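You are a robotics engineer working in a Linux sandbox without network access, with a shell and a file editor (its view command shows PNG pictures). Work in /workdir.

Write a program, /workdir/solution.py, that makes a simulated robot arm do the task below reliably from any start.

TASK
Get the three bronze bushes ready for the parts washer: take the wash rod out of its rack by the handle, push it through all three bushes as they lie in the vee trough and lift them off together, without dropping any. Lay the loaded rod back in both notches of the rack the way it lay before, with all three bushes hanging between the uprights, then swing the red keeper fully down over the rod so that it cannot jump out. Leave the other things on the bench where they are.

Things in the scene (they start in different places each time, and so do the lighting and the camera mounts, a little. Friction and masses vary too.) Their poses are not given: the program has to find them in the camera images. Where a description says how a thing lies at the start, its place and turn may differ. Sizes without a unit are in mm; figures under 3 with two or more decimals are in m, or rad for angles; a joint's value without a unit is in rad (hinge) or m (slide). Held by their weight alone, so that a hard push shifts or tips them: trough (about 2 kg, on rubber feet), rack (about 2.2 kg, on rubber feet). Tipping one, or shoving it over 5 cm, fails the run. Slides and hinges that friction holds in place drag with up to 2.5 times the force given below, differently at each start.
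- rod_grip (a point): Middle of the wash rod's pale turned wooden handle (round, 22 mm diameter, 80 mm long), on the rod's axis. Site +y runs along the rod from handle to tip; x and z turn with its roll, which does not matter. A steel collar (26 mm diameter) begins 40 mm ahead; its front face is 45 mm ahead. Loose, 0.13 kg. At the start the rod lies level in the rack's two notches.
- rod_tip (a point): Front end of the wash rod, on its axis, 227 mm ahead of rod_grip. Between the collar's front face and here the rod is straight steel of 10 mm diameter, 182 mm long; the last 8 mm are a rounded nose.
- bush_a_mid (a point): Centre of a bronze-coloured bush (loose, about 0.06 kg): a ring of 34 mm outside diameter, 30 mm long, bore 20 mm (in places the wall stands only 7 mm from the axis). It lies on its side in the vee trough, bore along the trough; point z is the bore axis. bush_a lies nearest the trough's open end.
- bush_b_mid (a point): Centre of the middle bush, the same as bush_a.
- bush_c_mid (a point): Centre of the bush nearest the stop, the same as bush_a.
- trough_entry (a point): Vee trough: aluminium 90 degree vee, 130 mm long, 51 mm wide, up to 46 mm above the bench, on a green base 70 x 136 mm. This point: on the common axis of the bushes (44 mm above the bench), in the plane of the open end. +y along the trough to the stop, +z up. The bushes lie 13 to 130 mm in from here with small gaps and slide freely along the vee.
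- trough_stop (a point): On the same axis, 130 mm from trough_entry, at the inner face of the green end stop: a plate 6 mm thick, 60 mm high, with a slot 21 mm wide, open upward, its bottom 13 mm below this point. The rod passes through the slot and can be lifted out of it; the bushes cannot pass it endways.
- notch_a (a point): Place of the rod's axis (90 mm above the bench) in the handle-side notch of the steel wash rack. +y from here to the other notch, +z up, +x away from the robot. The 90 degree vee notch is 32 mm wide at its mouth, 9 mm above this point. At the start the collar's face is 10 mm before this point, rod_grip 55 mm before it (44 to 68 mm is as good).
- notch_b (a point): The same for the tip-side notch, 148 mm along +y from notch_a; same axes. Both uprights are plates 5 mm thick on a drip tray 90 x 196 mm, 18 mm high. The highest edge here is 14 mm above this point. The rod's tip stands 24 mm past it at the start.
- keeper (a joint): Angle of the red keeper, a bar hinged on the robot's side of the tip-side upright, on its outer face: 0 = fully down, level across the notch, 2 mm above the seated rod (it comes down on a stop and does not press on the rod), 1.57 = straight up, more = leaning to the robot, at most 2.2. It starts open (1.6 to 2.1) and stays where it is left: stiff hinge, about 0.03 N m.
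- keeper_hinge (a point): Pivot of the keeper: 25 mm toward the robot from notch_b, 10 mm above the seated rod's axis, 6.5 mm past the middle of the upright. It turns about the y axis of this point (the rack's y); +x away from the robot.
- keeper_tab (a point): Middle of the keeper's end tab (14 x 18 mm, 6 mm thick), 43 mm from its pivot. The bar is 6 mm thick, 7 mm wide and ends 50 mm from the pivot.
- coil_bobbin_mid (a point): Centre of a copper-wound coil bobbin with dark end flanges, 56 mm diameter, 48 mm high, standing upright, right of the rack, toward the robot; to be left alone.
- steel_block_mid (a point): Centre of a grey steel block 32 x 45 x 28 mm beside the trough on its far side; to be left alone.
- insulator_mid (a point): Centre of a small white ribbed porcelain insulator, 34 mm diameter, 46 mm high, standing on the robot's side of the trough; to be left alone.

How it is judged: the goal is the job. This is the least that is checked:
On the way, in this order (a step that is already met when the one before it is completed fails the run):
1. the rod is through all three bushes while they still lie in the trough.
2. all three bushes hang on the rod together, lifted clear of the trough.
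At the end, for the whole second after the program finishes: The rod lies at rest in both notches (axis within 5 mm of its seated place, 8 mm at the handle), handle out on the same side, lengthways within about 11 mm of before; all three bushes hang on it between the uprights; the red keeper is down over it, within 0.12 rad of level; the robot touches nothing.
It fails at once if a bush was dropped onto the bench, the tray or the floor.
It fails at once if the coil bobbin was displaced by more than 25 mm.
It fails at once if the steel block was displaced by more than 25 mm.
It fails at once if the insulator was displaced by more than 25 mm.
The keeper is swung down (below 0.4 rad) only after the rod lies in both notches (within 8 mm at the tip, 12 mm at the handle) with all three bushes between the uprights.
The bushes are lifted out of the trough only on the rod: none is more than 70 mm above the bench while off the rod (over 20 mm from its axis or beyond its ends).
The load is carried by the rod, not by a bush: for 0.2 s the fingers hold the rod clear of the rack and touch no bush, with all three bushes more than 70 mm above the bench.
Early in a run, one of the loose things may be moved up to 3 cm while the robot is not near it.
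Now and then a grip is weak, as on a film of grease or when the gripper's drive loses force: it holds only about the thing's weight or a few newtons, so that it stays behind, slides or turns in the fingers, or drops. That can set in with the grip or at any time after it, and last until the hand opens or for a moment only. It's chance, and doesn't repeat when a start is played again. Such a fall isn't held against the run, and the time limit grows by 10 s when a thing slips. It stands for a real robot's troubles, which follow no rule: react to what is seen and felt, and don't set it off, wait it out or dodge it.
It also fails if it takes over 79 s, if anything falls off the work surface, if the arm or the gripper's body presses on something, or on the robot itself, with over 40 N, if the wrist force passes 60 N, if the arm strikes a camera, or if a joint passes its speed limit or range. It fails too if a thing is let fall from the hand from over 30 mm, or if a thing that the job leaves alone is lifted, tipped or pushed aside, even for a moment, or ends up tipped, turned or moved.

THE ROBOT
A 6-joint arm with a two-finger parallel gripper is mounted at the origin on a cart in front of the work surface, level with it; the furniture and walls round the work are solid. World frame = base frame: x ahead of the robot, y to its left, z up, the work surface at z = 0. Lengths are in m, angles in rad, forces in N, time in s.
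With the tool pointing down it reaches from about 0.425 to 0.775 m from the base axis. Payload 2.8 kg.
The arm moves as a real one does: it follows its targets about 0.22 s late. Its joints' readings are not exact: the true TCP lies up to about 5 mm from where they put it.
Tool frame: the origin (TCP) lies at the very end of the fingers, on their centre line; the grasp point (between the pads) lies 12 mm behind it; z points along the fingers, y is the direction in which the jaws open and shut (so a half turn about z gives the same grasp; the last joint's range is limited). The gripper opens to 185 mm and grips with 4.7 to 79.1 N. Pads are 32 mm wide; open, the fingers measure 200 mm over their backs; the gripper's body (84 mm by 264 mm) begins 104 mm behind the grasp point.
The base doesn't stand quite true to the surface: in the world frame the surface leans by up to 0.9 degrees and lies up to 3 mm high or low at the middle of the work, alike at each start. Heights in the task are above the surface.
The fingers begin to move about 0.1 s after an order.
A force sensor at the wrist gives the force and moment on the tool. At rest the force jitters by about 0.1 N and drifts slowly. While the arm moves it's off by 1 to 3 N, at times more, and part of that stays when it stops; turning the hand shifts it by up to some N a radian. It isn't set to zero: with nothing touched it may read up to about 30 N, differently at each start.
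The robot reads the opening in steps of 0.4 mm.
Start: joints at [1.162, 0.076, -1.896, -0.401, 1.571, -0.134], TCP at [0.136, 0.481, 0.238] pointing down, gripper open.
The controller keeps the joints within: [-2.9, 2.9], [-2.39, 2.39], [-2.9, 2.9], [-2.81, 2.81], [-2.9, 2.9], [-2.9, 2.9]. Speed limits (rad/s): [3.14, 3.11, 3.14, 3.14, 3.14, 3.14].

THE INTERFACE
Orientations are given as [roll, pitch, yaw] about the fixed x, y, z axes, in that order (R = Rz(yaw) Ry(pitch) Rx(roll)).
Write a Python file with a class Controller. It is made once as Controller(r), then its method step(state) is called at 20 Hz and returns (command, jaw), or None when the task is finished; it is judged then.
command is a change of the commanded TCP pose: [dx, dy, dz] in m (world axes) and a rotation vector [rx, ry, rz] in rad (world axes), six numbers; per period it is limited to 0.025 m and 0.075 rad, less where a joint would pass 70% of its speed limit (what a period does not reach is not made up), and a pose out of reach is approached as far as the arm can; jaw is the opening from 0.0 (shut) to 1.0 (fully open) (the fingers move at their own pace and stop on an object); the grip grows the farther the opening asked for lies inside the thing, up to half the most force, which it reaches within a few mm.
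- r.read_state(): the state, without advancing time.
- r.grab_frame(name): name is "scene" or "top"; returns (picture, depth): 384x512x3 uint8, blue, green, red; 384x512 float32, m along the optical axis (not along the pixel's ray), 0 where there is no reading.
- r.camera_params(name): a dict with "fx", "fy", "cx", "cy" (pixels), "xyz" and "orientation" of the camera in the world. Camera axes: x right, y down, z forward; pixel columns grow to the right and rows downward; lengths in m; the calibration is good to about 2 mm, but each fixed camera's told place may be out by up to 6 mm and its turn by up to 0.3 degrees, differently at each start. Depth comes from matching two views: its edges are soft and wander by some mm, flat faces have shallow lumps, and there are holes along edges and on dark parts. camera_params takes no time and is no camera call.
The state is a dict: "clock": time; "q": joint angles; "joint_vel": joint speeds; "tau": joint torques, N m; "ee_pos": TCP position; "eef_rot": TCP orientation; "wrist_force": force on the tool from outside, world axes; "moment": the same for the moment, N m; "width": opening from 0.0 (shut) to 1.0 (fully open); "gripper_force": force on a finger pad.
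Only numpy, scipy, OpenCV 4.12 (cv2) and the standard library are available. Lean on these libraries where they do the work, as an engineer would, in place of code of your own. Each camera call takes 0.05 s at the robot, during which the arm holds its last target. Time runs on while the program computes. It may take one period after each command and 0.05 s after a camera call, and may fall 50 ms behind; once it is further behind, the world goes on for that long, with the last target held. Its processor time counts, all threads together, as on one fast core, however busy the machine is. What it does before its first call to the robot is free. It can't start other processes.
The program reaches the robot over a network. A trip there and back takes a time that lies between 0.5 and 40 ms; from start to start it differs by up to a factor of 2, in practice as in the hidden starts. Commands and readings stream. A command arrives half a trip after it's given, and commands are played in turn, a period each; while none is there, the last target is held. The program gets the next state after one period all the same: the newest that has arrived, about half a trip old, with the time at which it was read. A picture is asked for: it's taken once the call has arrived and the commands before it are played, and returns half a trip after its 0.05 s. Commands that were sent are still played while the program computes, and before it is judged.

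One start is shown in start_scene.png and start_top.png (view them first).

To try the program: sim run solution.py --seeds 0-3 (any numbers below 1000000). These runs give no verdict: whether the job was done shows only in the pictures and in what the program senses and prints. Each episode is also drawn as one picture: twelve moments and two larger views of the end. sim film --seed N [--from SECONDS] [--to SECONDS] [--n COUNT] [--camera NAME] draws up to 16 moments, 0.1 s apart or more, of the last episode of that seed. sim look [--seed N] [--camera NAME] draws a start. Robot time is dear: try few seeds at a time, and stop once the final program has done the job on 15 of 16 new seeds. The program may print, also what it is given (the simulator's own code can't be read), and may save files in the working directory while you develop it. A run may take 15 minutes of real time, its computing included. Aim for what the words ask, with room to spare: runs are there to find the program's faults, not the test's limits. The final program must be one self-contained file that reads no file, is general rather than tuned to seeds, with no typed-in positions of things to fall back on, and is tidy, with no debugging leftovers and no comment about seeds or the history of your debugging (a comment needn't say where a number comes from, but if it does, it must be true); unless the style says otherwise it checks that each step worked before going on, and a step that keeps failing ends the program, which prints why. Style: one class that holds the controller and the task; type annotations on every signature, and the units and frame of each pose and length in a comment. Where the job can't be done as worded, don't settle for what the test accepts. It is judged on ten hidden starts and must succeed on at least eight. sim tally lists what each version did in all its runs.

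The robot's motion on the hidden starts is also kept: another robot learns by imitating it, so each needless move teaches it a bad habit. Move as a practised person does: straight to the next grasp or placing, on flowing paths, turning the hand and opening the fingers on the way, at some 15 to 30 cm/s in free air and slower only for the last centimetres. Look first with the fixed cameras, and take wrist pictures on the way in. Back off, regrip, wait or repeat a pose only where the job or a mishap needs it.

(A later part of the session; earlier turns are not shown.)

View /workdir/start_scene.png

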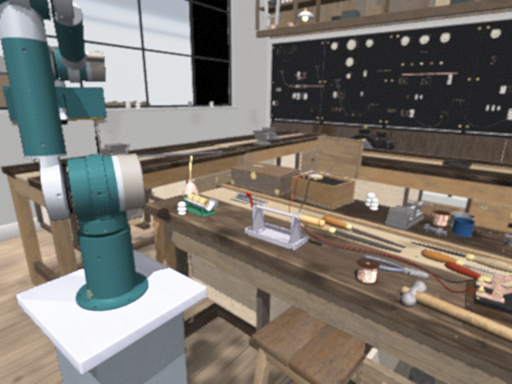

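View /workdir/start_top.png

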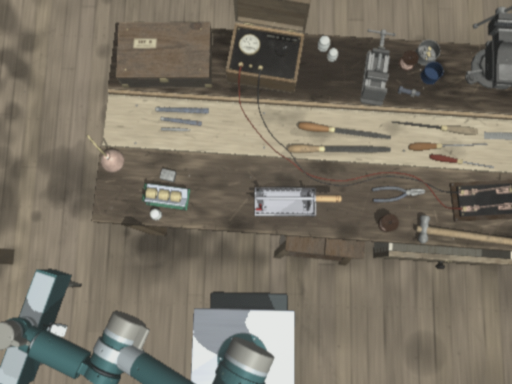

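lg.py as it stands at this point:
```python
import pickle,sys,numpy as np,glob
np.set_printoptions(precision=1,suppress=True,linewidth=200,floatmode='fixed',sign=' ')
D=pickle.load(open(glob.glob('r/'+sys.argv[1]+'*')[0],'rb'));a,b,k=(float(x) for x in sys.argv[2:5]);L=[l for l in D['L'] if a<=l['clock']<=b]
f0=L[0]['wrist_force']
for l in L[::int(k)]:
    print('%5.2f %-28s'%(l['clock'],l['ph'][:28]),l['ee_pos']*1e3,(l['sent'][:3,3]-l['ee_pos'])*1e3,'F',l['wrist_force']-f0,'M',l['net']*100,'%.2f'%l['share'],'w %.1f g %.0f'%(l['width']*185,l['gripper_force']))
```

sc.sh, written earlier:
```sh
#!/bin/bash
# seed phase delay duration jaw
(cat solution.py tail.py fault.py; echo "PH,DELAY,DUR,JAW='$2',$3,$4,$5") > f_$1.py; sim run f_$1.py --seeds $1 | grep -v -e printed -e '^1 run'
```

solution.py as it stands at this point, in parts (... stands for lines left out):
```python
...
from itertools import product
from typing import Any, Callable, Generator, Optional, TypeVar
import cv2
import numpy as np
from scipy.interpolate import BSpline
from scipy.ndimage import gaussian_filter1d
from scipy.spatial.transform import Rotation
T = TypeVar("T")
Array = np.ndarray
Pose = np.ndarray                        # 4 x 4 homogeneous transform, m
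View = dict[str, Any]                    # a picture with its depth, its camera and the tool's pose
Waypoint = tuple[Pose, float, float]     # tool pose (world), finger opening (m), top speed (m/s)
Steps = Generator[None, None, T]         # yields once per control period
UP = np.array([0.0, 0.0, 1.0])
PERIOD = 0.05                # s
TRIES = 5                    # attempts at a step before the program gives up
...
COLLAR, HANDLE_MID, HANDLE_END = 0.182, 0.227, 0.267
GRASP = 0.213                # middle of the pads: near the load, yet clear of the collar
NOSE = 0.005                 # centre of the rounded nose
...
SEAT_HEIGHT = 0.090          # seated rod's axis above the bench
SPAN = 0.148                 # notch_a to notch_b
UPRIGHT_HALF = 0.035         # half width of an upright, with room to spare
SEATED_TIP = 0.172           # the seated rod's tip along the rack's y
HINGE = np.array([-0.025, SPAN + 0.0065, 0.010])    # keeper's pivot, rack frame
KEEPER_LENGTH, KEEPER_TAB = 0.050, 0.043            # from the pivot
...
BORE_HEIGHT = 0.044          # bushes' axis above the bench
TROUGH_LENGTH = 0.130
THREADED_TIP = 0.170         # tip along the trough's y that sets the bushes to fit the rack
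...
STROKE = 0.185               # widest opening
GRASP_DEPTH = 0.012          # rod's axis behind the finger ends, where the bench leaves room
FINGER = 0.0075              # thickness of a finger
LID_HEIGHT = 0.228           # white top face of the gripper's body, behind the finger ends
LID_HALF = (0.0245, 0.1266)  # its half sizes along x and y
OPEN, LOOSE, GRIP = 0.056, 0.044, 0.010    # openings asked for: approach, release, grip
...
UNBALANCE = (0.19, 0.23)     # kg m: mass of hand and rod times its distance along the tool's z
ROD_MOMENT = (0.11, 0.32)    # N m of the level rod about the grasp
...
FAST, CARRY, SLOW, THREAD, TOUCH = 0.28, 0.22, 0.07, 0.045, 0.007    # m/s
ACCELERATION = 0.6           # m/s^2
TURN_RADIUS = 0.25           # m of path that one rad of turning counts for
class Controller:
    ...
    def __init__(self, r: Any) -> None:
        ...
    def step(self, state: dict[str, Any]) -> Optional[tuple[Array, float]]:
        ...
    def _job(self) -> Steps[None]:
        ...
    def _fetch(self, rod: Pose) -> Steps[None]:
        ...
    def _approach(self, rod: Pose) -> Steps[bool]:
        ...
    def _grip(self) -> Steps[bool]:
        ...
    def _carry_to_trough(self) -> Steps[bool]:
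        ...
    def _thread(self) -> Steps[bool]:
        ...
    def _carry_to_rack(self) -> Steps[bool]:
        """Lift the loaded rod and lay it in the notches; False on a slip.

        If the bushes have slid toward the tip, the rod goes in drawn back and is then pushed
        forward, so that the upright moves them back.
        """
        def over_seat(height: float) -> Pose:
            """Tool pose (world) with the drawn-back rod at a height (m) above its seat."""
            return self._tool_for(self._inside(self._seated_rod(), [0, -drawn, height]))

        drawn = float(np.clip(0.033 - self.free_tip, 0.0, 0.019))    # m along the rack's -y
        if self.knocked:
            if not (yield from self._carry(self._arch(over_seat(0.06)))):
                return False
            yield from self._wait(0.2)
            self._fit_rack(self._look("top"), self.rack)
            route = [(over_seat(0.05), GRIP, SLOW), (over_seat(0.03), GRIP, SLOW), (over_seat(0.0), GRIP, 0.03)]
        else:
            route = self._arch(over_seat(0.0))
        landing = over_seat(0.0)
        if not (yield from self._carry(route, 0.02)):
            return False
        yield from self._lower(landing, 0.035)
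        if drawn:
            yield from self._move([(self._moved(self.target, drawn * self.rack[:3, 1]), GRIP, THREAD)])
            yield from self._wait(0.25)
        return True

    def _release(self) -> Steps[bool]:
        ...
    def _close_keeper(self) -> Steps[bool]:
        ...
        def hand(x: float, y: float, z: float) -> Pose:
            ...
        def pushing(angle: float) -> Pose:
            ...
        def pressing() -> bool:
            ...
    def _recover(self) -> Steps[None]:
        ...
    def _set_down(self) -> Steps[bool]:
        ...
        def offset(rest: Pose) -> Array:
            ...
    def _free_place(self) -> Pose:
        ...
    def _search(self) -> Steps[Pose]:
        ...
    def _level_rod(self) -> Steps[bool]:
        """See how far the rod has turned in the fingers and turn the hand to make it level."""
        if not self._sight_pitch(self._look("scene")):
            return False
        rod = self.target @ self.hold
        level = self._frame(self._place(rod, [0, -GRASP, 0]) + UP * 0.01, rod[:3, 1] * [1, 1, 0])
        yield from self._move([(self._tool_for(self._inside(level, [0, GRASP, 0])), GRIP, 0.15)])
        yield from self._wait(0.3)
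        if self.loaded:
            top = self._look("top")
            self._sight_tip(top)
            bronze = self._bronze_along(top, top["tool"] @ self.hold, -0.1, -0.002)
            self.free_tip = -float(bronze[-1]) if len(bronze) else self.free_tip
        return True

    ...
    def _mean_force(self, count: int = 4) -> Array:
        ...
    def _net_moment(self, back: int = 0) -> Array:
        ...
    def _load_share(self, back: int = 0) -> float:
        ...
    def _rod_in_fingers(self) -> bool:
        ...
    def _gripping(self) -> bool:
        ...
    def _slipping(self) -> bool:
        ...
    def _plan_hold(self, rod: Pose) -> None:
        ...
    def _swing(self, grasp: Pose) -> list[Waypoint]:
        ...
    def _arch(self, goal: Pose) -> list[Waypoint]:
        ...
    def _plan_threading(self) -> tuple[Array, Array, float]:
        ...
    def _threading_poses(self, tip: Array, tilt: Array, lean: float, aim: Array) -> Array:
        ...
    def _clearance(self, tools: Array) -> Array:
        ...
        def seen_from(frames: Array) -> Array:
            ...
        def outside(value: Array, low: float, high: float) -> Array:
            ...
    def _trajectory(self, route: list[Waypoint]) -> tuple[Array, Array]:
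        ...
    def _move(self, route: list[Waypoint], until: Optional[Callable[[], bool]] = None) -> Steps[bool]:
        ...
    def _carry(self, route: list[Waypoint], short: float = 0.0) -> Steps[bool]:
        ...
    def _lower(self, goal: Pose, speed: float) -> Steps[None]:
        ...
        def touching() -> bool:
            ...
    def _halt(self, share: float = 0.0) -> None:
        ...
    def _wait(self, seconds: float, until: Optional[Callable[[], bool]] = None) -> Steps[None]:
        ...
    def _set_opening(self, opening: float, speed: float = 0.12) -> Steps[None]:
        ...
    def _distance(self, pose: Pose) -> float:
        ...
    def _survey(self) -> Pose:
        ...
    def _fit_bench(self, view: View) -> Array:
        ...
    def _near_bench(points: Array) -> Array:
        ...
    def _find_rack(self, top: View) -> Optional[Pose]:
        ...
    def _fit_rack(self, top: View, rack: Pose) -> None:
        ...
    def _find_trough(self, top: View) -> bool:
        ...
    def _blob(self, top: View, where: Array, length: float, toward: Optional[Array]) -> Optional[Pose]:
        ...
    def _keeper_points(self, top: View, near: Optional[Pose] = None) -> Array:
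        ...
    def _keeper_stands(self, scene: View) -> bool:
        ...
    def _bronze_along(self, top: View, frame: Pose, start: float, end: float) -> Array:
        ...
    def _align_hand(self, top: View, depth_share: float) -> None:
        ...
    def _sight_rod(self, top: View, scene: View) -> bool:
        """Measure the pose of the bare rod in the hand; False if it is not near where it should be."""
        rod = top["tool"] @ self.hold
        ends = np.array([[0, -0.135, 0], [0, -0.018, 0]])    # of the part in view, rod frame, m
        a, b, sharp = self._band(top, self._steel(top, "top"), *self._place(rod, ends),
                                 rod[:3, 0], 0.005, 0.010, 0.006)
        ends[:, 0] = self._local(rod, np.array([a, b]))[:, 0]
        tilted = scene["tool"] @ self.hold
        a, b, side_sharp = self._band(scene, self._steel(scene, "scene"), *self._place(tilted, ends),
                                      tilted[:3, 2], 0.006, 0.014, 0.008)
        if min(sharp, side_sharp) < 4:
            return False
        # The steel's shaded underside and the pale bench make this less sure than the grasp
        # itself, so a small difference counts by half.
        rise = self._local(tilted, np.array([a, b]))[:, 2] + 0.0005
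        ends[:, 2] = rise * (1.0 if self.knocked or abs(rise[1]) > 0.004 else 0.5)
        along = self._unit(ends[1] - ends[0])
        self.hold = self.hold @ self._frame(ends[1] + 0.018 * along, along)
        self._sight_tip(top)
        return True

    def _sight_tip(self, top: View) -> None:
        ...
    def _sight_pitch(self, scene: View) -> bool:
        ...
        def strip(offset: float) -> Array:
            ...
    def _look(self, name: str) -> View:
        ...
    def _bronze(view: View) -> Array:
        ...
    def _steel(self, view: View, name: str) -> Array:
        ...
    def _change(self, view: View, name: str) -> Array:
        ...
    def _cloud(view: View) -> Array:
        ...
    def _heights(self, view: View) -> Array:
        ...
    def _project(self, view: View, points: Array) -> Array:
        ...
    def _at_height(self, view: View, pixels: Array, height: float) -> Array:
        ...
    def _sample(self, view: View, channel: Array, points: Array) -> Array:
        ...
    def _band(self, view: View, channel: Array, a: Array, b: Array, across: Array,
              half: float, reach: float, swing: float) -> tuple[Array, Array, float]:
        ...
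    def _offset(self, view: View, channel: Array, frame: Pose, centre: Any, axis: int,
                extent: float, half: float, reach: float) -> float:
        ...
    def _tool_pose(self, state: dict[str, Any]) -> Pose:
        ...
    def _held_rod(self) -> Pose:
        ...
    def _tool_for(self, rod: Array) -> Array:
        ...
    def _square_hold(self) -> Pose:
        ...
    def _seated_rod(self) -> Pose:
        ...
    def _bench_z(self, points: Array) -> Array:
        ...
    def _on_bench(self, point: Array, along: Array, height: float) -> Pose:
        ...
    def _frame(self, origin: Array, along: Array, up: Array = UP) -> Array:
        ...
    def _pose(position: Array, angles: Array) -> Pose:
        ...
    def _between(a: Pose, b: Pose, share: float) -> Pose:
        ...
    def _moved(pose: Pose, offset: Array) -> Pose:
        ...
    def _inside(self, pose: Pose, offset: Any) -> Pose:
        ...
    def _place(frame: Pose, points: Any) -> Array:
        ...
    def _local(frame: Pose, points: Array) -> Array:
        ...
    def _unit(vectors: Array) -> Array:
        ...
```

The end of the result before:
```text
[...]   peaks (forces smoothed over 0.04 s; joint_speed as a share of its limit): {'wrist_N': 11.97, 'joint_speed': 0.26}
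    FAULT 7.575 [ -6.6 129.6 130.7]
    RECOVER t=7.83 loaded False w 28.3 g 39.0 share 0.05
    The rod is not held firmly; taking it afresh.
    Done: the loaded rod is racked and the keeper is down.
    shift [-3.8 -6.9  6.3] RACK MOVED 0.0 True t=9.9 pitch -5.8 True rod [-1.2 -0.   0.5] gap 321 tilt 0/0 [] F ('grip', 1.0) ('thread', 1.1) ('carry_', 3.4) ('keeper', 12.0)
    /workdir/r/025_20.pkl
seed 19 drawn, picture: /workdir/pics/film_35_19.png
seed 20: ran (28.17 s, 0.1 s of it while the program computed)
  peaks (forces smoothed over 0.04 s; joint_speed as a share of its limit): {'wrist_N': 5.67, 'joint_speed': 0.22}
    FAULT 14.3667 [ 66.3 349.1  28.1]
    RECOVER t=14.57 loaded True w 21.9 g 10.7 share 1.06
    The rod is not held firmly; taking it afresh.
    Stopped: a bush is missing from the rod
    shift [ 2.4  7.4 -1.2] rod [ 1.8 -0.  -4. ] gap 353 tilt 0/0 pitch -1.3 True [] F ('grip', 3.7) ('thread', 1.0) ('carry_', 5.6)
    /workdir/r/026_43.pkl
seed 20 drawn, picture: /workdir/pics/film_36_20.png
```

```bash
cd /workdir; python3 lg.py 026 14.2 16.6 1 | cut -c1-170; f=$(sim film --seed 20 --from 14.4 --to 19 --n 16 --camera scene | awk '{print $2}'); python3 - <<E
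import cv2,numpy as np
a=cv2.imread('$f');h,w=a.shape[0]//4,a.shape[1]//4
t=[cv2.resize(np.clip(a[i*h+int(.36*h):i*h+int(.68*h),j*w+int(.32*w):j*w+int(.66*w)]*1.8,0,255).astype('u1'),(460,320),interpolation=cv2.INTER_CUBIC) for i in range(4) for j in range(4)]
cv2.imwrite('t.png',np.vstack([np.hstack(t[i:i+4]) for i in(0,4,8,12)]))
E
```

View /workdir/t.png

```text
14.22 carry_to_rack/carry          [ 521.1   25.9  110.7] [  6.4 -57.4  13.0] F [ 0.0  0.0  0.0] M [ -1.4 -33.8  -4.5] 1.07 w 21.5 g 39
14.27 carry_to_rack/carry          [ 522.5   16.3  113.6] [  6.1 -58.2  11.8] F [-0.2  0.3 -0.4] M [ -1.9 -34.1  -4.2] 1.08 w 21.5 g 39
14.32 carry_to_rack/carry          [ 523.8    6.6  116.3] [  5.8 -59.0  10.6] F [ 0.4  1.2  0.2] M [ -1.3 -33.7  -4.2] 1.07 w 21.5 g 39
14.37 carry_to_rack/carry          [525.1  -3.4 118.8] [  5.5 -59.7   9.5] F [ 0.5  1.2 -0.2] M [ -1.0 -33.3  -3.2] 1.06 w 21.5 g 39
14.42 carry_to_rack/carry          [526.3 -13.5 121.0] [  5.1 -60.3   8.3] F [ 0.8  0.8  0.3] M [ -0.2 -33.3  -3.9] 1.05 w 21.5 g 39
14.47 carry_to_rack/carry          [527.5 -23.7 123.1] [  4.8 -60.9   7.3] F [ 0.8  0.1  0.5] M [ -1.6 -33.6  -4.0] 1.06 w 21.5 g 39
14.52 carry_to_rack/carry          [528.6 -34.0 124.9] [  4.6 -61.3   6.2] F [ 0.2  1.1 -0.6] M [ -0.5 -34.0  -2.6] 1.08 w 21.5 g 39
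14.57 carry_to_rack/carry          [529.7 -44.5 126.7] [  2.1 -31.0   2.7] F [-0.0  0.3  0.9] M [ -1.4 -33.6  -4.0] 1.06 w 21.9 g 11
14.62 recover/recover/wait         [531.0 -55.1 128.8] [  0.5 -14.8   0.1] F [ 0.2  0.4  1.5] M [ -3.3 -10.3  -1.6] 0.34 w 21.9 g 3
14.67 recover/recover/wait         [532.1 -65.6 130.9] [-0.7 -4.3 -2.0] F [ 0.3 -2.9 -1.3] M [ 0.2  4.1 -4.4] -0.11 w 21.5 g 40
14.72 recover/recover/wait         [532.9 -72.8 132.6] [-1.5  2.9 -3.7] F [ 0.8 -4.5 -0.1] M [ 15.8 -63.9 -11.8] 2.01 w 21.5 g 40
14.77 recover/recover/wait         [533.1 -74.8 133.0] [-1.7  4.9 -4.1] F [ 0.8 -2.1  0.0] M [  4.7 -80.8  -6.1] 2.54 w 21.5 g 40
14.82 recover/recover/wait         [533.1 -74.7 133.0] [-1.7  4.8 -4.0] F [-0.3 -1.6  1.8] M [ -4.8 -63.8  -3.1] 2.01 w 21.5 g 40
14.87 recover/recover/wait         [533.2 -74.2 133.0] [-1.7  4.3 -4.0] F [ 0.6  1.9  0.2] M [  2.5 -29.3  -2.8] 0.93 w 21.5 g 40
14.92 recover/recover/wait         [533.3 -73.5 133.0] [-1.9  3.6 -4.1] F [-0.2 -0.7  2.3] M [-14.5 -19.9  -2.7] 0.64 w 21.5 g 40
14.97 recover/recover/wait         [533.3 -72.6 132.8] [-1.9  2.7 -3.9] F [ 0.1 -0.2  0.3] M [  9.4 -16.4  -8.5] 0.53 w 21.5 g 40
15.02 recover/recover/wait         [533.4 -72.0 132.5] [-2.0  2.0 -3.6] F [ 0.3 -0.2  0.9] M [  6.2 -47.9  -4.9] 1.51 w 21.5 g 40
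15.07 recover/recover/wait         [533.3 -71.4 132.2] [-1.8  0.8 -2.9] F [ 0.7 -0.6  1.5] M [  3.0 -44.1  -3.7] 1.39 w 21.5 g 40
15.12 recover/recover/set_down/mov [532.9 -70.9 131.6] [-1.3 -1.6 -1.3] F [ 0.2 -0.8  1.0] M [ -2.1 -49.1  -2.0] 1.55 w 21.5 g 40
15.17 recover/recover/set_down/mov [532.5 -70.5 131.0] [-0.6 -5.3  1.0] F [ 0.1 -0.8  1.2] M [ -4.0 -48.0  -1.7] 1.51 w 21.5 g 40
15.22 recover/recover/set_down/mov [532.2 -70.2 130.6] [-0.0 -8.8  3.1] F [ 0.3 -0.6  1.0] M [ -4.1 -47.6  -2.1] 1.50 w 21.5 g 40
15.27 recover/recover/set_down/mov [532.2 -70.1 130.6] [  0.1 -10.9   4.1] F [ 0.4 -0.7  1.4] M [ -4.4 -46.5  -2.6] 1.46 w 21.5 g 40
15.32 recover/recover/set_down/mov [531.9 -69.9 130.3] [  0.5 -11.8   4.7] F [ 1.0  0.4  1.9] M [ -1.0 -48.3  -2.0] 1.52 w 21.5 g 40
15.37 recover/recover/set_down/mov [530.5 -70.3 129.2] [  1.9 -11.4   4.8] F [ 0.2  0.3  1.2] M [ -4.8 -47.0   1.3] 1.48 w 21.5 g 40
15.42 recover/recover/set_down/mov [529.4 -71.8 128.6] [ 3.0 -9.9  3.4] F [ 0.1  0.5  0.4] M [ -3.1 -42.5  -1.9] 1.34 w 21.5 g 40
15.47 recover/recover/set_down/mov [529.6 -74.0 129.1] [ 2.8 -7.8 -0.8] F [-0.1 -0.1  0.6] M [ -2.6 -37.7  -4.6] 1.19 w 21.5 g 40
15.52 recover/recover/set_down/mov [530.4 -76.1 130.4] [ 2.0 -5.7 -7.3] F [ 0.1 -0.2  1.2] M [ -1.2 -37.2  -5.0] 1.17 w 21.5 g 40
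15.57 recover/recover/set_down/mov [531.3 -77.8 131.5] [  1.1  -4.0 -14.4] F [ 1.0 -0.3  1.4] M [ -0.4 -35.0  -3.7] 1.10 w 21.5 g 40
15.62 recover/recover/set_down/mov [531.4 -78.9 131.7] [  1.0  -3.0 -20.6] F [-0.1 -0.2  0.8] M [ -4.7 -40.3  -1.0] 1.27 w 21.5 g 40
15.67 recover/recover/set_down/mov [532.4 -79.9 131.9] [  0.0  -2.1 -26.9] F [-0.4 -0.3  1.1] M [ -8.9 -40.2  -2.7] 1.26 w 21.5 g 40
15.72 recover/recover/set_down/mov [534.8 -81.0 131.7] [ -2.4  -1.1 -32.6] F [ 0.9 -0.2  2.9] M [  4.3 -37.3  -7.8] 1.18 w 21.5 g 40
15.77 recover/recover/set_down/mov [535.9 -81.7 128.7] [ -3.5  -0.5 -35.6] F [ 1.1 -0.6  2.9] M [  2.7 -35.9  -3.1] 1.13 w 21.5 g 40
15.82 recover/recover/set_down/mov [535.6 -81.7 123.4] [ -3.2  -0.5 -36.3] F [ 0.6  0.5  1.6] M [ -0.8 -37.3  -1.9] 1.17 w 21.5 g 40
15.87 recover/recover/set_down/mov [535.1 -81.7 117.4] [ -2.7  -0.6 -36.3] F [ 0.2  0.5  1.4] M [ -2.4 -20.8  -3.1] 0.66 w 21.5 g 40
15.92 recover/recover/set_down/mov [535.1 -81.5 111.6] [ -2.6  -0.8 -36.5] F [-0.1  0.5  4.7] M [ -5.0 -23.8  -2.2] 0.75 w 21.5 g 40
15.97 recover/recover/set_down/mov [535.4 -81.7 106.1] [ -3.0  -0.7 -37.0] F [ 0.6 -0.6  6.6] M [  9.4  27.1 -10.0] -0.84 w 21.5 g 40
16.02 recover/recover/set_down/mov [535.8 -81.8 100.5] [ -3.3  -0.7 -37.5] F [ 0.1 -0.1  5.6] M [-3.3 37.1 -2.5] -1.15 w 21.5 g 40
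16.07 recover/recover/set_down/mov [535.9 -81.9  94.7] [ -3.5  -0.6 -37.7] F [ 0.1 -1.2  5.8] M [-0.7 46.4 -4.2] -1.44 w 21.5 g 40
16.12 recover/recover/set_down/mov [536.1 -82.1  88.9] [ -3.6  -0.4 -37.8] F [ 0.5 -1.7  6.4] M [-6.6  8.4 -0.4] -0.25 w 21.5 g 40
16.17 recover/recover/set_down/mov [536.1 -82.3  82.9] [ -3.6  -0.4 -37.9] F [ 0.9 -1.8  5.5] M [-9.3  3.2  1.5] -0.09 w 21.5 g 40
16.22 recover/recover/set_down/mov [536.1 -82.4  76.9] [ -3.6  -0.3 -37.8] F [ 1.0 -1.4  5.5] M [-11.5   3.7   4.1] -0.11 w 21.5 g 40
16.27 recover/recover/set_down/mov [536.2 -82.6  70.9] [ -3.7  -0.2 -37.8] F [ 0.6 -4.7  7.4] M [-14.5  10.3   5.6] -0.31 w 21.5 g 40
16.32 recover/recover/set_down/mov [536.2 -82.5  64.8] [ -3.7  -0.3 -36.7] F [-0.3 -0.6  6.1] M [ -7.1 -59.7   1.9] 1.87 w 21.5 g 40
16.37 recover/recover/set_down/mov [536.0 -82.3  58.6] [ -3.5  -0.6 -33.9] F [ 0.8  0.2  4.9] M [-5.4 48.9  1.5] -1.52 w 21.5 g 40
16.42 recover/recover/set_down/mov [535.8 -82.2  52.4] [ -3.3  -0.7 -29.4] F [ 0.6 -0.6  5.2] M [-11.3  60.5   3.4] -1.88 w 21.5 g 40
16.47 recover/recover/set_down/mov [535.7 -82.2  46.4] [ -3.2  -0.7 -24.3] F [ 0.2  0.3  4.6] M [-6.0 59.3 -0.8] -1.85 w 21.5 g 40
16.52 recover/recover/set_down/mov [535.6 -82.1  40.7] [ -3.1  -0.7 -19.3] F [ 0.5 -0.0  5.3] M [-7.5 59.2  0.8] -1.84 w 21.5 g 40
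16.57 recover/recover/set_down/low [535.3 -82.1  35.8] [ -2.8  -0.8 -15.4] F [ 1.0 -0.1  4.8] M [-8.4 57.2  1.3] -1.78 w 21.5 g 40
```

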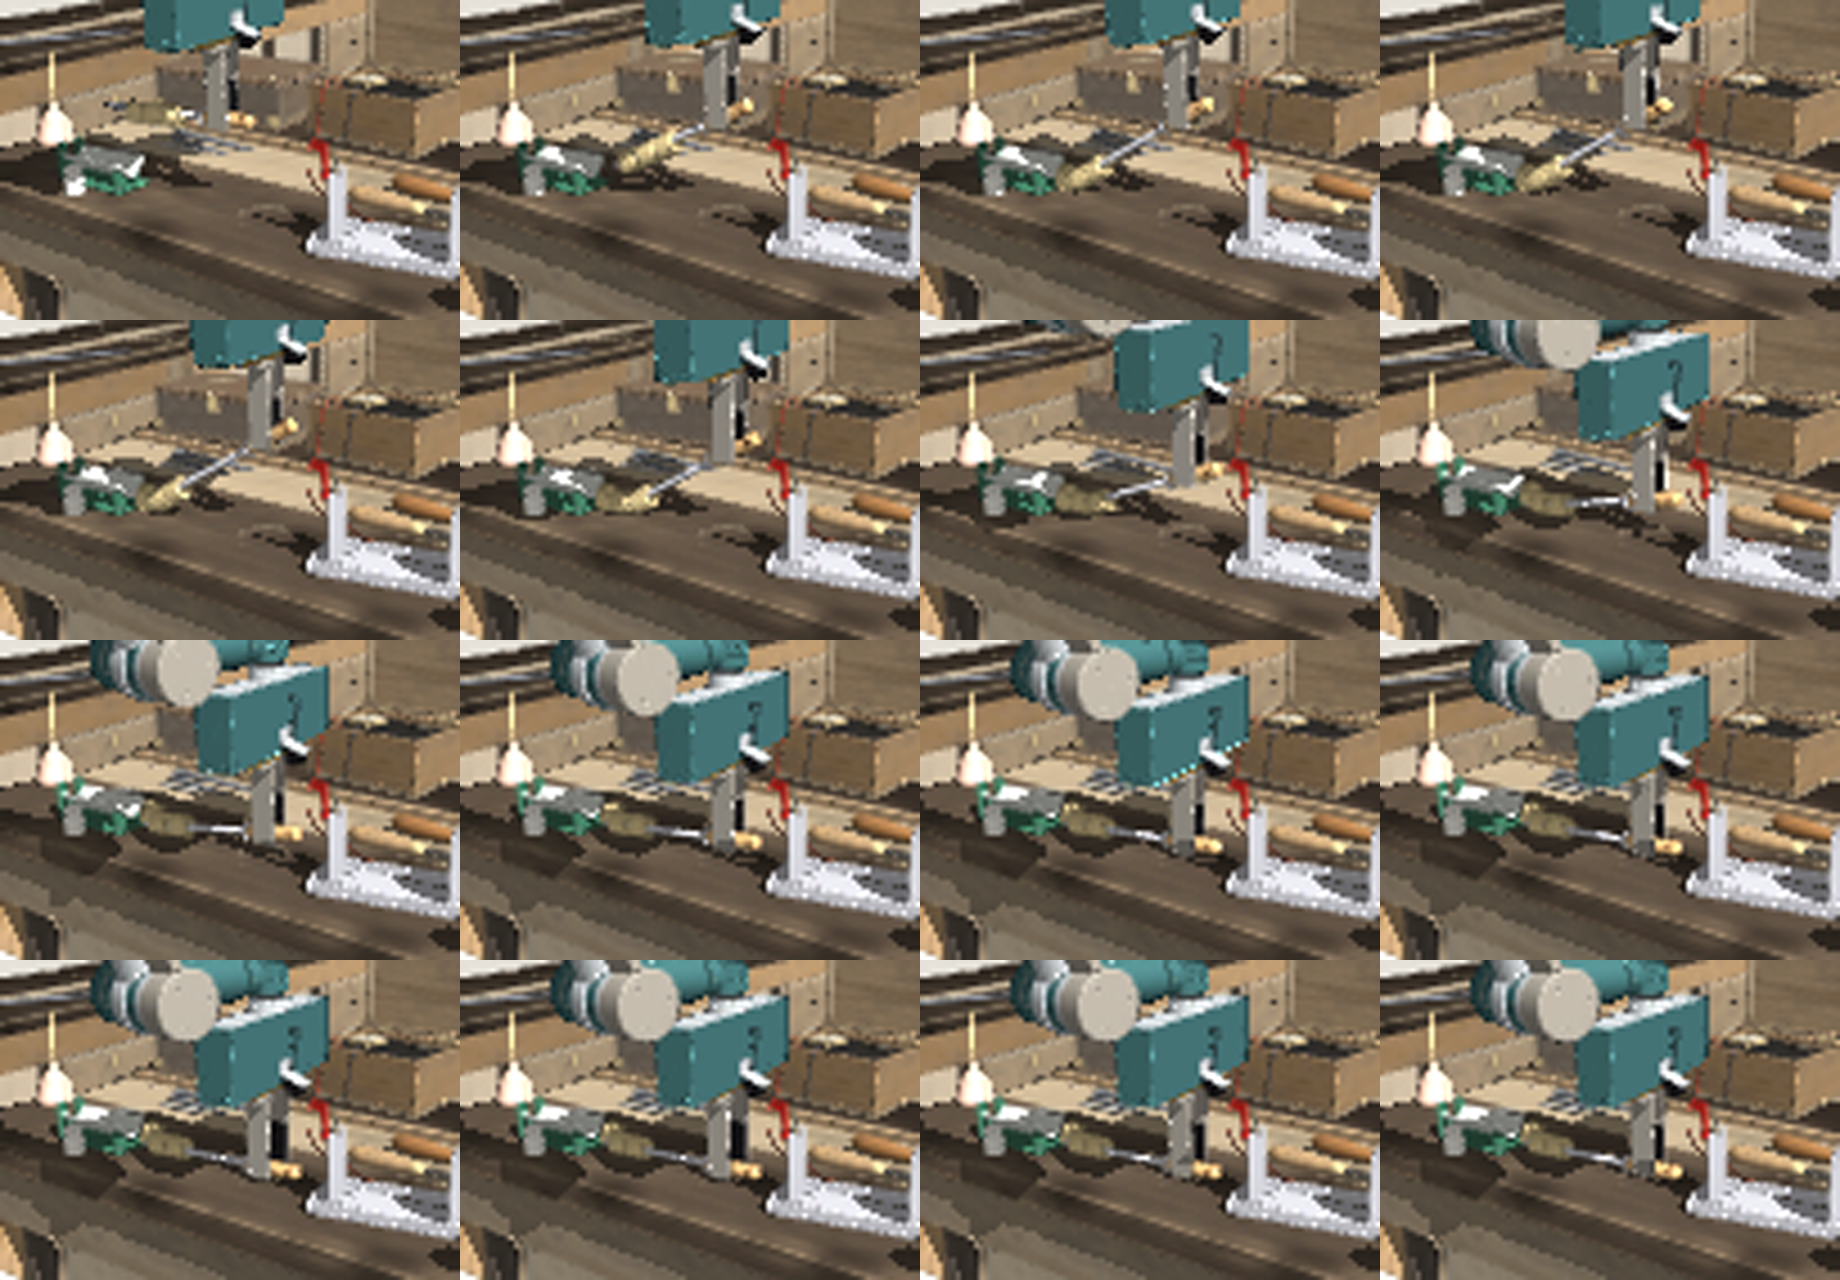

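```bash
cd /workdir; python3 - <<'E'
s=open('solution.py').read()
a='''        self._sight_tip(top)
        return True

    def _sight_tip'''
assert a in s
s=s.replace(a,'''        if self.knocked:
            self._sight_tip(top)
        return True

    def _sight_tip''')
open('solution.py','w').write(s)
E
cat > jam.py <<'E'

_Dev=Controller
class Controller(_Dev):
    n=0
    def _sight_rod(s,*a):
        o=super()._sight_rod(*a);s.n+=1
        if s.n==1:s.hold=s._inside(s.hold,ERR)
        return o
E
cat > late.py <<'E'

_Dev=Controller
class Controller(_Dev):
    k=0
    def _look(s,name):
        v=super()._look(name);s.k+=1
        if s.k<=3:v['camera'][:3,3]+=[.02,.015,0];v.pop('cloud',None)
        return v
E
(cat solution.py tail.py jam.py; echo "ERR=[.001,0,.0065]") > g1.py; cat solution.py tail.py late.py > g2.py
sim run g1.py --seeds 24 | grep -v -e printed -e '^1 run'; sim run g2.py --seeds 25 | grep -v -e printed -e '^1 run'; ./sc.sh 22 thread 2.0 99 21.9
```

```text
seed 24: ran (26.23 s, 0.06 s of it while the program computed)
  peaks (forces smoothed over 0.04 s; joint_speed as a share of its limit): {'wrist_N': 18.0, 'joint_speed': 0.21}
    The rod caught 138 mm into the trough; easing off.
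    Done: the loaded rod is racked and the keeper is down.
    shift [ 5.5 -8.1  2. ] rod [ 0.6 -0.  -1.1] gap 385 tilt 0/0 [('fetch/approach/move', 0.09)] F ('grip', 1.9) ('thread', 5.9) ('carry_', 11.9) ('keeper', 13.6)
    /workdir/r/027_24.pkl
seed 24 drawn, picture: /workdir/pics/film_37_24.png
seed 25: ran (26.91 s, 0.11 s of it while the program computed)
  peaks (forces smoothed over 0.04 s; joint_speed as a share of its limit): {'wrist_N': 10.62, 'joint_speed': 0.22}
    Done: the loaded rod is racked and the keeper is down.
    shift [3.9 2.4 7.8] RACK MOVED 25.0 False t=6.4 TROUGH MOVED 24.8 True face 0.000 t=10.4 rod [ 2.1 -0.   0.2] gap 311 tilt 0/0 [('fetch/approach/move', 0.09)] F ('grip', 2.9) ('thread', 0.9) ('carry_', 3.2) ('keeper', 10.5)
    /workdir/r/028_44.pkl
seed 25 drawn, picture: /workdir/pics/film_38_25.png
seed 22: ran (30.09 s, 0.12 s of it while the program computed)
  peaks (forces smoothed over 0.04 s; joint_speed as a share of its limit): {'wrist_N': 11.75, 'joint_speed': 0.22}
    FAULT 9.7083 [ 68.4 150.4   6. ]
    RECOVER t=13.96 loaded True w 21.9 g 39.0 share 0.04
    The rod is not held firmly; taking it afresh.
    Done: the loaded rod is racked and the keeper is down.
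    shift [ 0.7  4.9 -0.7] rod [ 1.9 -0.  -0. ] gap 170 tilt 24/40 pitch -1.9 True [('carry_to_trough/wait', 0.1)] F ('grip', 3.8) ('thread', 2.2) ('carry_', 3.7) ('keeper', 11.8)
    /workdir/r/029_67.pkl
seed 22 drawn, picture: /workdir/pics/film_39_22.png
```

```bash
cd /workdir && wc -l solution.py && sed -n 1,380p solution.py
```

```bash
cd /workdir && sed -n 381,740p solution.py
```

```bash
cd /workdir && sed -n 741,1100p solution.py; cat tail.py; sim tally
```

```text
1063 solution.py
"""Thread three bushes onto the wash rod, rack the loaded rod and close the keeper.

Lengths are in m, angles in rad, forces in N, moments in N m, times in s.

Frames:
  world   the robot's base frame as the top camera sees it. Poses are in it unless a comment says
          otherwise; adding Controller.shift to a position gives the arm's own coordinates.
  tool    origin at the finger ends, x along the held rod, y along the jaws, z along the fingers.
  rack    origin at notch_a, y toward notch_b, z up, x away from the robot.
  trough  origin at trough_entry, y toward the stop, z up.
  rod     origin at the rod's tip, y from handle to tip, z up.
"""
from itertools import product
from typing import Any, Callable, Generator, Optional, TypeVar

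import cv2
import numpy as np
from scipy.interpolate import BSpline
from scipy.ndimage import gaussian_filter1d
from scipy.spatial.transform import Rotation

T = TypeVar("T")
Array = np.ndarray
Pose = np.ndarray                        # 4 x 4 homogeneous transform, m
View = dict[str, Any]                    # a picture with its depth, its camera and the tool's pose
Waypoint = tuple[Pose, float, float]     # tool pose (world), finger opening (m), top speed (m/s)
Steps = Generator[None, None, T]         # yields once per control period

UP = np.array([0.0, 0.0, 1.0])
PERIOD = 0.05                # s
TRIES = 5                    # attempts at a step before the program gives up

# The rod, m along its axis behind the tip.
COLLAR, HANDLE_MID, HANDLE_END = 0.182, 0.227, 0.267
GRASP = 0.213                # middle of the pads: near the load, yet clear of the collar
NOSE = 0.005                 # centre of the rounded nose

# The rack, m.
SEAT_HEIGHT = 0.090          # seated rod's axis above the bench
SPAN = 0.148                 # notch_a to notch_b
UPRIGHT_HALF = 0.035         # half width of an upright, with room to spare
SEATED_TIP = 0.172           # the seated rod's tip along the rack's y
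HINGE = np.array([-0.025, SPAN + 0.0065, 0.010])    # keeper's pivot, rack frame
KEEPER_LENGTH, KEEPER_TAB = 0.050, 0.043            # from the pivot

# The trough, m.
BORE_HEIGHT = 0.044          # bushes' axis above the bench
TROUGH_LENGTH = 0.130
THREADED_TIP = 0.170         # tip along the trough's y that sets the bushes to fit the rack

# The hand, m in the tool frame.
STROKE = 0.185               # widest opening
GRASP_DEPTH = 0.012          # rod's axis behind the finger ends, where the bench leaves room
FINGER = 0.0075              # thickness of a finger
LID_HEIGHT = 0.228           # white top face of the gripper's body, behind the finger ends
LID_HALF = (0.0245, 0.1266)  # its half sizes along x and y
OPEN, LOOSE, GRIP = 0.056, 0.044, 0.010    # openings asked for: approach, release, grip

# What the force sensor feels of the bare and of the loaded rod.
UNBALANCE = (0.19, 0.23)     # kg m: mass of hand and rod times its distance along the tool's z
ROD_MOMENT = (0.11, 0.32)    # N m of the level rod about the grasp

# Motion.
FAST, CARRY, SLOW, THREAD, TOUCH = 0.28, 0.22, 0.07, 0.045, 0.007    # m/s
ACCELERATION = 0.6           # m/s^2
TURN_RADIUS = 0.25           # m of path that one rad of turning counts for


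class Controller:
    """Finds the rack and the trough with the fixed cameras and does the job step by step."""

    def __init__(self, r: Any) -> None:
        self.robot = r
        self.state: dict[str, Any] = r.read_state()
        self.history: list[dict[str, Any]] = [self.state]    # the last few states
        self.shift = np.zeros(3)             # world to arm coordinates, m
        self.applied_shift = np.zeros(3)     # the part of it blended into the commands so far, m
        self.target = self._tool_pose(self.state)    # commanded tool pose, world
        self.sent = self.target.copy()       # commanded tool pose, arm coordinates
        self.velocity = np.zeros(3)          # of the target, world, m/s
        self.opening = STROKE                # commanded, m
        self.gains: dict[str, Array] = {}    # white balance of each camera
        self.first: dict[str, View] = {}     # each camera's first picture
        self.scene_lift = 0.0                # correction of the scene camera's world z, m
        self.bench = np.zeros(3)             # world z of the bench = bench @ (x, y, 1), m
        self.rack = np.eye(4)                # world
        self.trough = np.eye(4)              # world
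        self.first_face = 0.0                # bush_a's near face along the trough's y, m
        self.keeper_angle = 2.2              # rad
        self.depth = GRASP_DEPTH             # rod's axis behind the finger ends, m
        self.hold = self._square_hold()      # pose of the rod in the tool frame
        self.slips = 0                       # stops to check the grip since the fingers closed
        self.loaded = False                  # whether the bushes are on the rod
        self.knocked = False                 # whether a mishap may have shifted things
        self.free_tip = THREADED_TIP - TROUGH_LENGTH    # rod ahead of the foremost bush, m
        self.empty_moment = np.zeros(3)      # wrist moment of the empty hand, tool axes, N m
        self.task = self._job()

    def step(self, state: dict[str, Any]) -> Optional[tuple[Array, float]]:
        """Advance the job by one period; give the pose change (world; m, rad) and the jaw."""
        self.state = state
        self.history = self.history[-11:] + [state]
        try:
            next(self.task)
        except StopIteration:
            return None
        except RuntimeError as reason:
            print(f"Stopped: {reason}")
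            return None
        self.applied_shift += 0.3 * (self.shift - self.applied_shift)
        goal = self._moved(self.target, self.applied_shift)
        turn = Rotation.from_matrix(goal[:3, :3] @ self.sent[:3, :3].T).as_rotvec()
        command = np.r_[goal[:3, 3] - self.sent[:3, 3], turn]
        share = 1 / max(1.0, np.linalg.norm(command[:3]) / 0.02, np.linalg.norm(turn) / 0.065)
        self.sent = self._between(self.sent, goal, share)
        return command * share, self.opening / STROKE

    # ------------------------------------------------------------------ the job

    def _job(self) -> Steps[None]:
        """The whole task; a step that keeps failing raises a RuntimeError that says why."""
        yield from self._fetch(self._survey())
        for _ in range(TRIES):
            if not self.loaded and (yield from self._carry_to_trough()):
                self.loaded = yield from self._thread()
            if self.loaded and (yield from self._carry_to_rack()) and (yield from self._release()):
                break
            yield from self._recover()
        else:
            raise RuntimeError("the rod keeps slipping or will not settle in the rack")
        for _ in range(TRIES):
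            if (yield from self._close_keeper()):
                print("Done: the loaded rod is racked and the keeper is down.")
                return
        raise RuntimeError("the keeper will not stay down")

    def _fetch(self, rod: Pose) -> Steps[None]:
        """Take the rod, which lies at a pose (world), by its handle."""
        for _ in range(TRIES):
            if (yield from self._approach(rod)) and (yield from self._grip()):
                return
            rod = yield from self._search()
        raise RuntimeError("the handle cannot be gripped")

    def _approach(self, rod: Pose) -> Steps[bool]:
        """Swing to the handle, looking twice on the way; False if the rack moved at the last."""
        self._plan_hold(rod)
        grasp, keeper = self._tool_for(rod), None
        if self._distance(grasp) > 0.4:
            yield from self._move(self._swing(grasp), lambda: self._distance(grasp) < 0.32)
            top = self._look("top")
            seen = self._find_rack(top)
            if seen is not None:
                grasp, keeper = self._tool_for(seen), self._keeper_points(top).mean(0)
        aligned = False
        for _ in self._move(self._swing(grasp)):
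            yield
            if not aligned and np.linalg.norm((self.target - grasp)[:2, 3]) < 0.035:
                top, aligned = self._look("top"), True
                self._align_hand(top, 1.0)
                red = self._keeper_points(top)
                if keeper is not None and len(red) and np.linalg.norm(red.mean(0) - keeper) > 0.009:
                    return False
        return True

    def _grip(self) -> Steps[bool]:
        """Close on the handle, afresh if the grip feels weak; False if no handle is there."""
        for _ in range(TRIES):
            yield from self._set_opening(LOOSE, 0.06)
            top = self._look("top")
            self._align_hand(top, 0.6)
            yield from self._set_opening(0.025, 0.04)
            self.empty_moment = self._net_moment()
            yield from self._set_opening(GRIP, 0.07)
            if not self.loaded:
                self._find_trough(top)
            yield from self._wait(0.5, self._gripping)
            if self._gripping():
                self.slips = 0
                return True
            if not self._rod_in_fingers():
                return False
            yield from self._set_opening(LOOSE)
            yield from self._wait(0.2)
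        raise RuntimeError("the grip stays weak")

    def _carry_to_trough(self) -> Steps[bool]:
        """Bring the level rod before the trough and measure it in the hand; False on a slip."""
        for lift in np.arange(0.0, 0.15, 0.01):      # m above the bushes' axis
            sight = self._tool_for(self._inside(self.trough, [0, -0.015 - 0.15 * lift, lift]))
            column = np.array([self._moved(sight, UP * z) for z in np.arange(0, 0.13, 0.02)])
            if self._clearance(column).min() > 0.012:
                break
        if not (yield from self._carry(self._arch(sight))):
            return False
        yield from self._wait(0.25)
        top, scene = self._look("top"), self._look("scene")
        self._find_trough(top)
        return self._sight_rod(top, scene) and not self._slipping()

    def _thread(self) -> Steps[bool]:
        """Push the rod through the bushes, easing off if it catches; False on an early slip."""
        tips, tilts, lean = self._plan_threading()
        aim = np.array([0.0, 0.0, 0.0007])           # nose off the bushes' axis, trough frame, m
        search = [(0, 0, 0.003), (0, 0, -0.006), (0.003, 0, 0.003), (-0.006, 0, 0), (0.003, 0, 0)]
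        free, free_moment, start = self._mean_force(), self._net_moment(), 0
        for attempt in range(TRIES):
            poses = self._threading_poses(tips[start:], tilts[start:], lean, aim)
            route = [(pose, GRIP, THREAD if tip < 0.11 else SLOW)
                     for pose, tip in zip(poses, tips[start:])]
            drop = (self.target @ self.hold)[2, 3] - self.trough[2, 3]
            if drop > 0.02:
                route.insert(0, (self._moved(poses[0], UP * 0.3 * drop), GRIP, 0.15))
            for _ in self._move(route):
                yield
                tip = self._local(self.trough, self._held_rod()[:3, 3])[1]
                if tip < self.first_face - 0.003 and self._slipping():
                    return False
                push = (self._mean_force(2) - free) @ self.trough[:3, :3]    # trough axes, N
                bent = np.linalg.norm(self._net_moment() - free_moment) > 0.4
                if np.linalg.norm(push) > (4.0 if bent else 7.0):
                    break
            else:
                return True
            print(f"The rod caught {tip * 1000:.0f} mm into the trough; easing off.")
            self.knocked = True
            self._halt()
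            sideways = push * [1, 0, 1]
            guided = np.linalg.norm(sideways) > 0.35 * abs(push[1])
            aim = aim + (0.0025 * self._unit(sideways) if guided else search[attempt])
            start = max(0, int(np.searchsorted(tips, tip - 0.008)) - 1)
            back = self._threading_poses(tips[start], tilts[start], lean, aim)
            yield from self._move([(back, GRIP, SLOW)])
            yield from self._wait(0.3)
            self._find_trough(self._look("top"))
            if tip < TROUGH_LENGTH - 0.08 and self._slipping():
                return False
        raise RuntimeError("the rod will not go through the bushes")

    def _carry_to_rack(self) -> Steps[bool]:
        """Lift the loaded rod and lay it in the notches; False on a slip.

        If the bushes have slid toward the tip, the rod goes in drawn back and is then pushed
        forward, so that the upright moves them back.
        """
        def over_seat(height: float) -> Pose:
            """Tool pose (world) with the drawn-back rod at a height (m) above its seat."""
            return self._tool_for(self._inside(self._seated_rod(), [0, -drawn, height]))

        drawn = float(np.clip(0.033 - self.free_tip, 0.0, 0.019))    # m along the rack's -y
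        if self.knocked:
            if not (yield from self._carry(self._arch(over_seat(0.06)))):
                return False
            yield from self._wait(0.2)
            self._fit_rack(self._look("top"), self.rack)
            route = [(over_seat(0.05), GRIP, SLOW), (over_seat(0.03), GRIP, SLOW), (over_seat(0.0), GRIP, 0.03)]
        else:
            route = self._arch(over_seat(0.0))
        landing = over_seat(0.0)
        if not (yield from self._carry(route, 0.02)):
            return False
        yield from self._lower(landing, 0.035)
        if drawn:
            yield from self._move([(self._moved(self.target, drawn * self.rack[:3, 1]), GRIP, THREAD)])
            yield from self._wait(0.25)
        return True

    def _release(self) -> Steps[bool]:
        """Let go and see that the rod lies in the notches with its bushes between the uprights."""
        yield from self._set_opening(LOOSE)
        yield from self._wait(0.1)
        top = self._look("top")
        bronze = self._bronze_along(top, self.rack, 0.0, SPAN + 0.015)
        line = self._place(self.rack, np.arange(0.012, SPAN, 0.001)[None, :, None] * [0, 1, 0])
        hidden = np.sum(self._sample(top, self._heights(top).astype(np.float32), line) > 0.15)
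        if len(bronze) < 30 or len(bronze) + hidden < 74:    # mm of bronze; three bushes make 90
            raise RuntimeError("a bush is missing from the rod")
        ends = self._place(self.rack, [[0, bronze[0] + 0.01, -0.003], [0, bronze[-1], -0.003]])
        seen = self._band(top, self._bronze(top), *ends, self.rack[:3, 0], 0.0157, 0.02, 0.005)[:2]
        aside = self._local(self.rack, np.array(seen))[:, 0]
        return bool(abs(aside).max() < 0.007 and bronze[-1] < SPAN + 0.006)

    def _close_keeper(self) -> Steps[bool]:
        """Sweep the keeper over with the shut fingers, press it on its stop and see it is down."""
        square = self._seated_rod() @ np.linalg.inv(self._square_hold())
        beside = 0.015       # m from the hinge along the rack's y: on the tab, off the upright

        def hand(x: float, y: float, z: float) -> Pose:
            """Tool pose (world), square to the rack, at an offset from the hinge (rack axes, m)."""
            return self._moved(square, self._place(self.rack, HINGE + [x, y, z]) - square[:3, 3])

        def pushing(angle: float) -> Pose:
            """Tool pose (world) with the fingers' edge on the tab of the keeper at an angle."""
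            cos, sin = np.cos(angle), np.sin(angle)
            return hand(KEEPER_TAB * cos - 0.003 * sin - FINGER, beside, KEEPER_TAB * sin + 0.003 * cos)

        def pressing() -> bool:
            down = self.opening == 0 and self.target[2, 3] < low
            return bool(down and self.state["wrist_force"][2] - free[2] > 3.0)

        behind = KEEPER_LENGTH * np.cos(self.keeper_angle) - FINGER - 0.017    # m from the hinge
        if self.opening > 0:
            route = [(self._moved(self.target, UP * 0.045), self.opening, 0.2),
                     (hand(0.6 * behind, -0.13, 0.045), 0.02, FAST), (hand(behind, -0.05, 0.036), 0.0, FAST)]
        else:
            route = [(hand(behind - 0.01, beside, 0.08), 0.0, 0.2)]
        route += [(hand(behind, beside, 0.032), 0.0, 0.12), (hand(behind + 0.008, beside, 0.032), 0.0, 0.1)]
        route += [(pushing(angle), 0.0, 0.09) for angle in (1.5, 1.2, 0.9, 0.6)]
        route += [(pushing(0.35), 0.0, 0.06), (pushing(0.09), 0.0, 0.02)]
        free, low = self._mean_force(), pushing(0.4)[2, 3]
        pressed = ((yield from self._move(route, pressing))
                   or (yield from self._move([(self._moved(pushing(0.0), -UP * 0.007), 0.0, TOUCH)], pressing)))
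        self._halt()
        gap = self.target[2, 3] - pushing(0.0)[2, 3]
        yield from self._move([(self._moved(self.target, UP * 0.07), 0.0, 0.2)])
        yield from self._wait(0.15)
        self.keeper_angle = 2.2
        return pressed and gap < 0.008 and not self._keeper_stands(self._look("scene"))

    # ------------------------------------------------------------------ mishaps

    def _recover(self) -> Steps[None]:
        """After a slip, get the rod firmly in the hand again and find out how it lies there."""
        self.knocked = True
        for _ in range(TRIES):
            self._halt(0.5)
            yield from self._wait(0.5)
            firm = self._gripping() and min(self._load_share(back) for back in range(4)) > 0.65
            self.slips += 1
            if firm and self.slips == 1 and (yield from self._level_rod()):
                return
            print("The rod is not held firmly; taking it afresh.")
            gripped = False
            if (yield from self._set_down()):
                yield from self._set_opening(LOOSE)
                yield from self._wait(0.3)
                gripped = yield from self._grip()
            if not gripped:
                yield from self._fetch((yield from self._search()))
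            if not self.loaded and self._distance(self._tool_for(self._seated_rod())) < 0.012:
                return
            yield from self._carry([(self._moved(self.target, UP * 0.02), GRIP, SLOW),
                                    (self._moved(self.target, UP * 0.06), GRIP, 0.12)])
        raise RuntimeError("the rod cannot be held")

    def _set_down(self) -> Steps[bool]:
        """Lower the rod to where it rests unaided; False if it has fallen out of the hand."""
        def offset(rest: Pose) -> Array:
            """The hand's place (m, in the rod's axes) relative to holding the rod at a pose (world)."""
            return (self.target - rest @ np.linalg.inv(self._square_hold()))[:3, 3] @ rest[:3, :3]

        seat, threaded = self._seated_rod(), self._inside(self.trough, [0, THREADED_TIP, -0.003])
        (seat_x, seat_y, seat_z), (trough_x, trough_y, _) = offset(seat), offset(threaded)
        held = self._rod_in_fingers()
        if abs(seat_x) < 0.03 and seat_y < (0.016 if self.loaded else 0.13 if held else 0.04):
            back = [(seat_y, max(seat_z, 0.04)), (0.0, max(seat_z, 0.04))] if abs(seat_y) > 0.008 else []
            rest, way = seat, back + [(0.0, 0.012)]
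        elif self.loaded and abs(trough_x) < 0.02 and trough_y > (-0.08 if held else -0.04):
            rest, way = threaded, [(trough_y, 0.009 if held else 0.03), (0.0, 0.009)]
        elif held:
            rest = self._free_place()
            way = [(0.0, offset(rest)[2]), (0.0, 0.015)]
        else:
            return False
        if not held:
            yield from self._set_opening(OPEN)
        self._plan_hold(rest)
        for along, up in way:                # m from the resting pose, in the rod's axes
            yield from self._move([(self._tool_for(self._inside(rest, [0, along, up])), self.opening, 0.12)])
        yield from self._lower(self._tool_for(rest), 0.02)
        return True

    def _free_place(self) -> Pose:
        """A pose (world) for the rod on bare bench that moves its drooping tip as little as can be."""
        top = self.first["top"]
        cloud = self._cloud(top)
        heights = cv2.blur(np.nan_to_num(cloud[..., 2] - self._bench_z(cloud)).astype(np.float32), (5, 5))
        grasp = self._place(self.target, -UP * self.depth)
        along = self._unit(self.target[:3, 0] * [1, 1, 0])
        tip = grasp + along * np.sqrt(max(GRASP ** 2 - (grasp[2] - self._bench_z(grasp)) ** 2, 0.01))
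```

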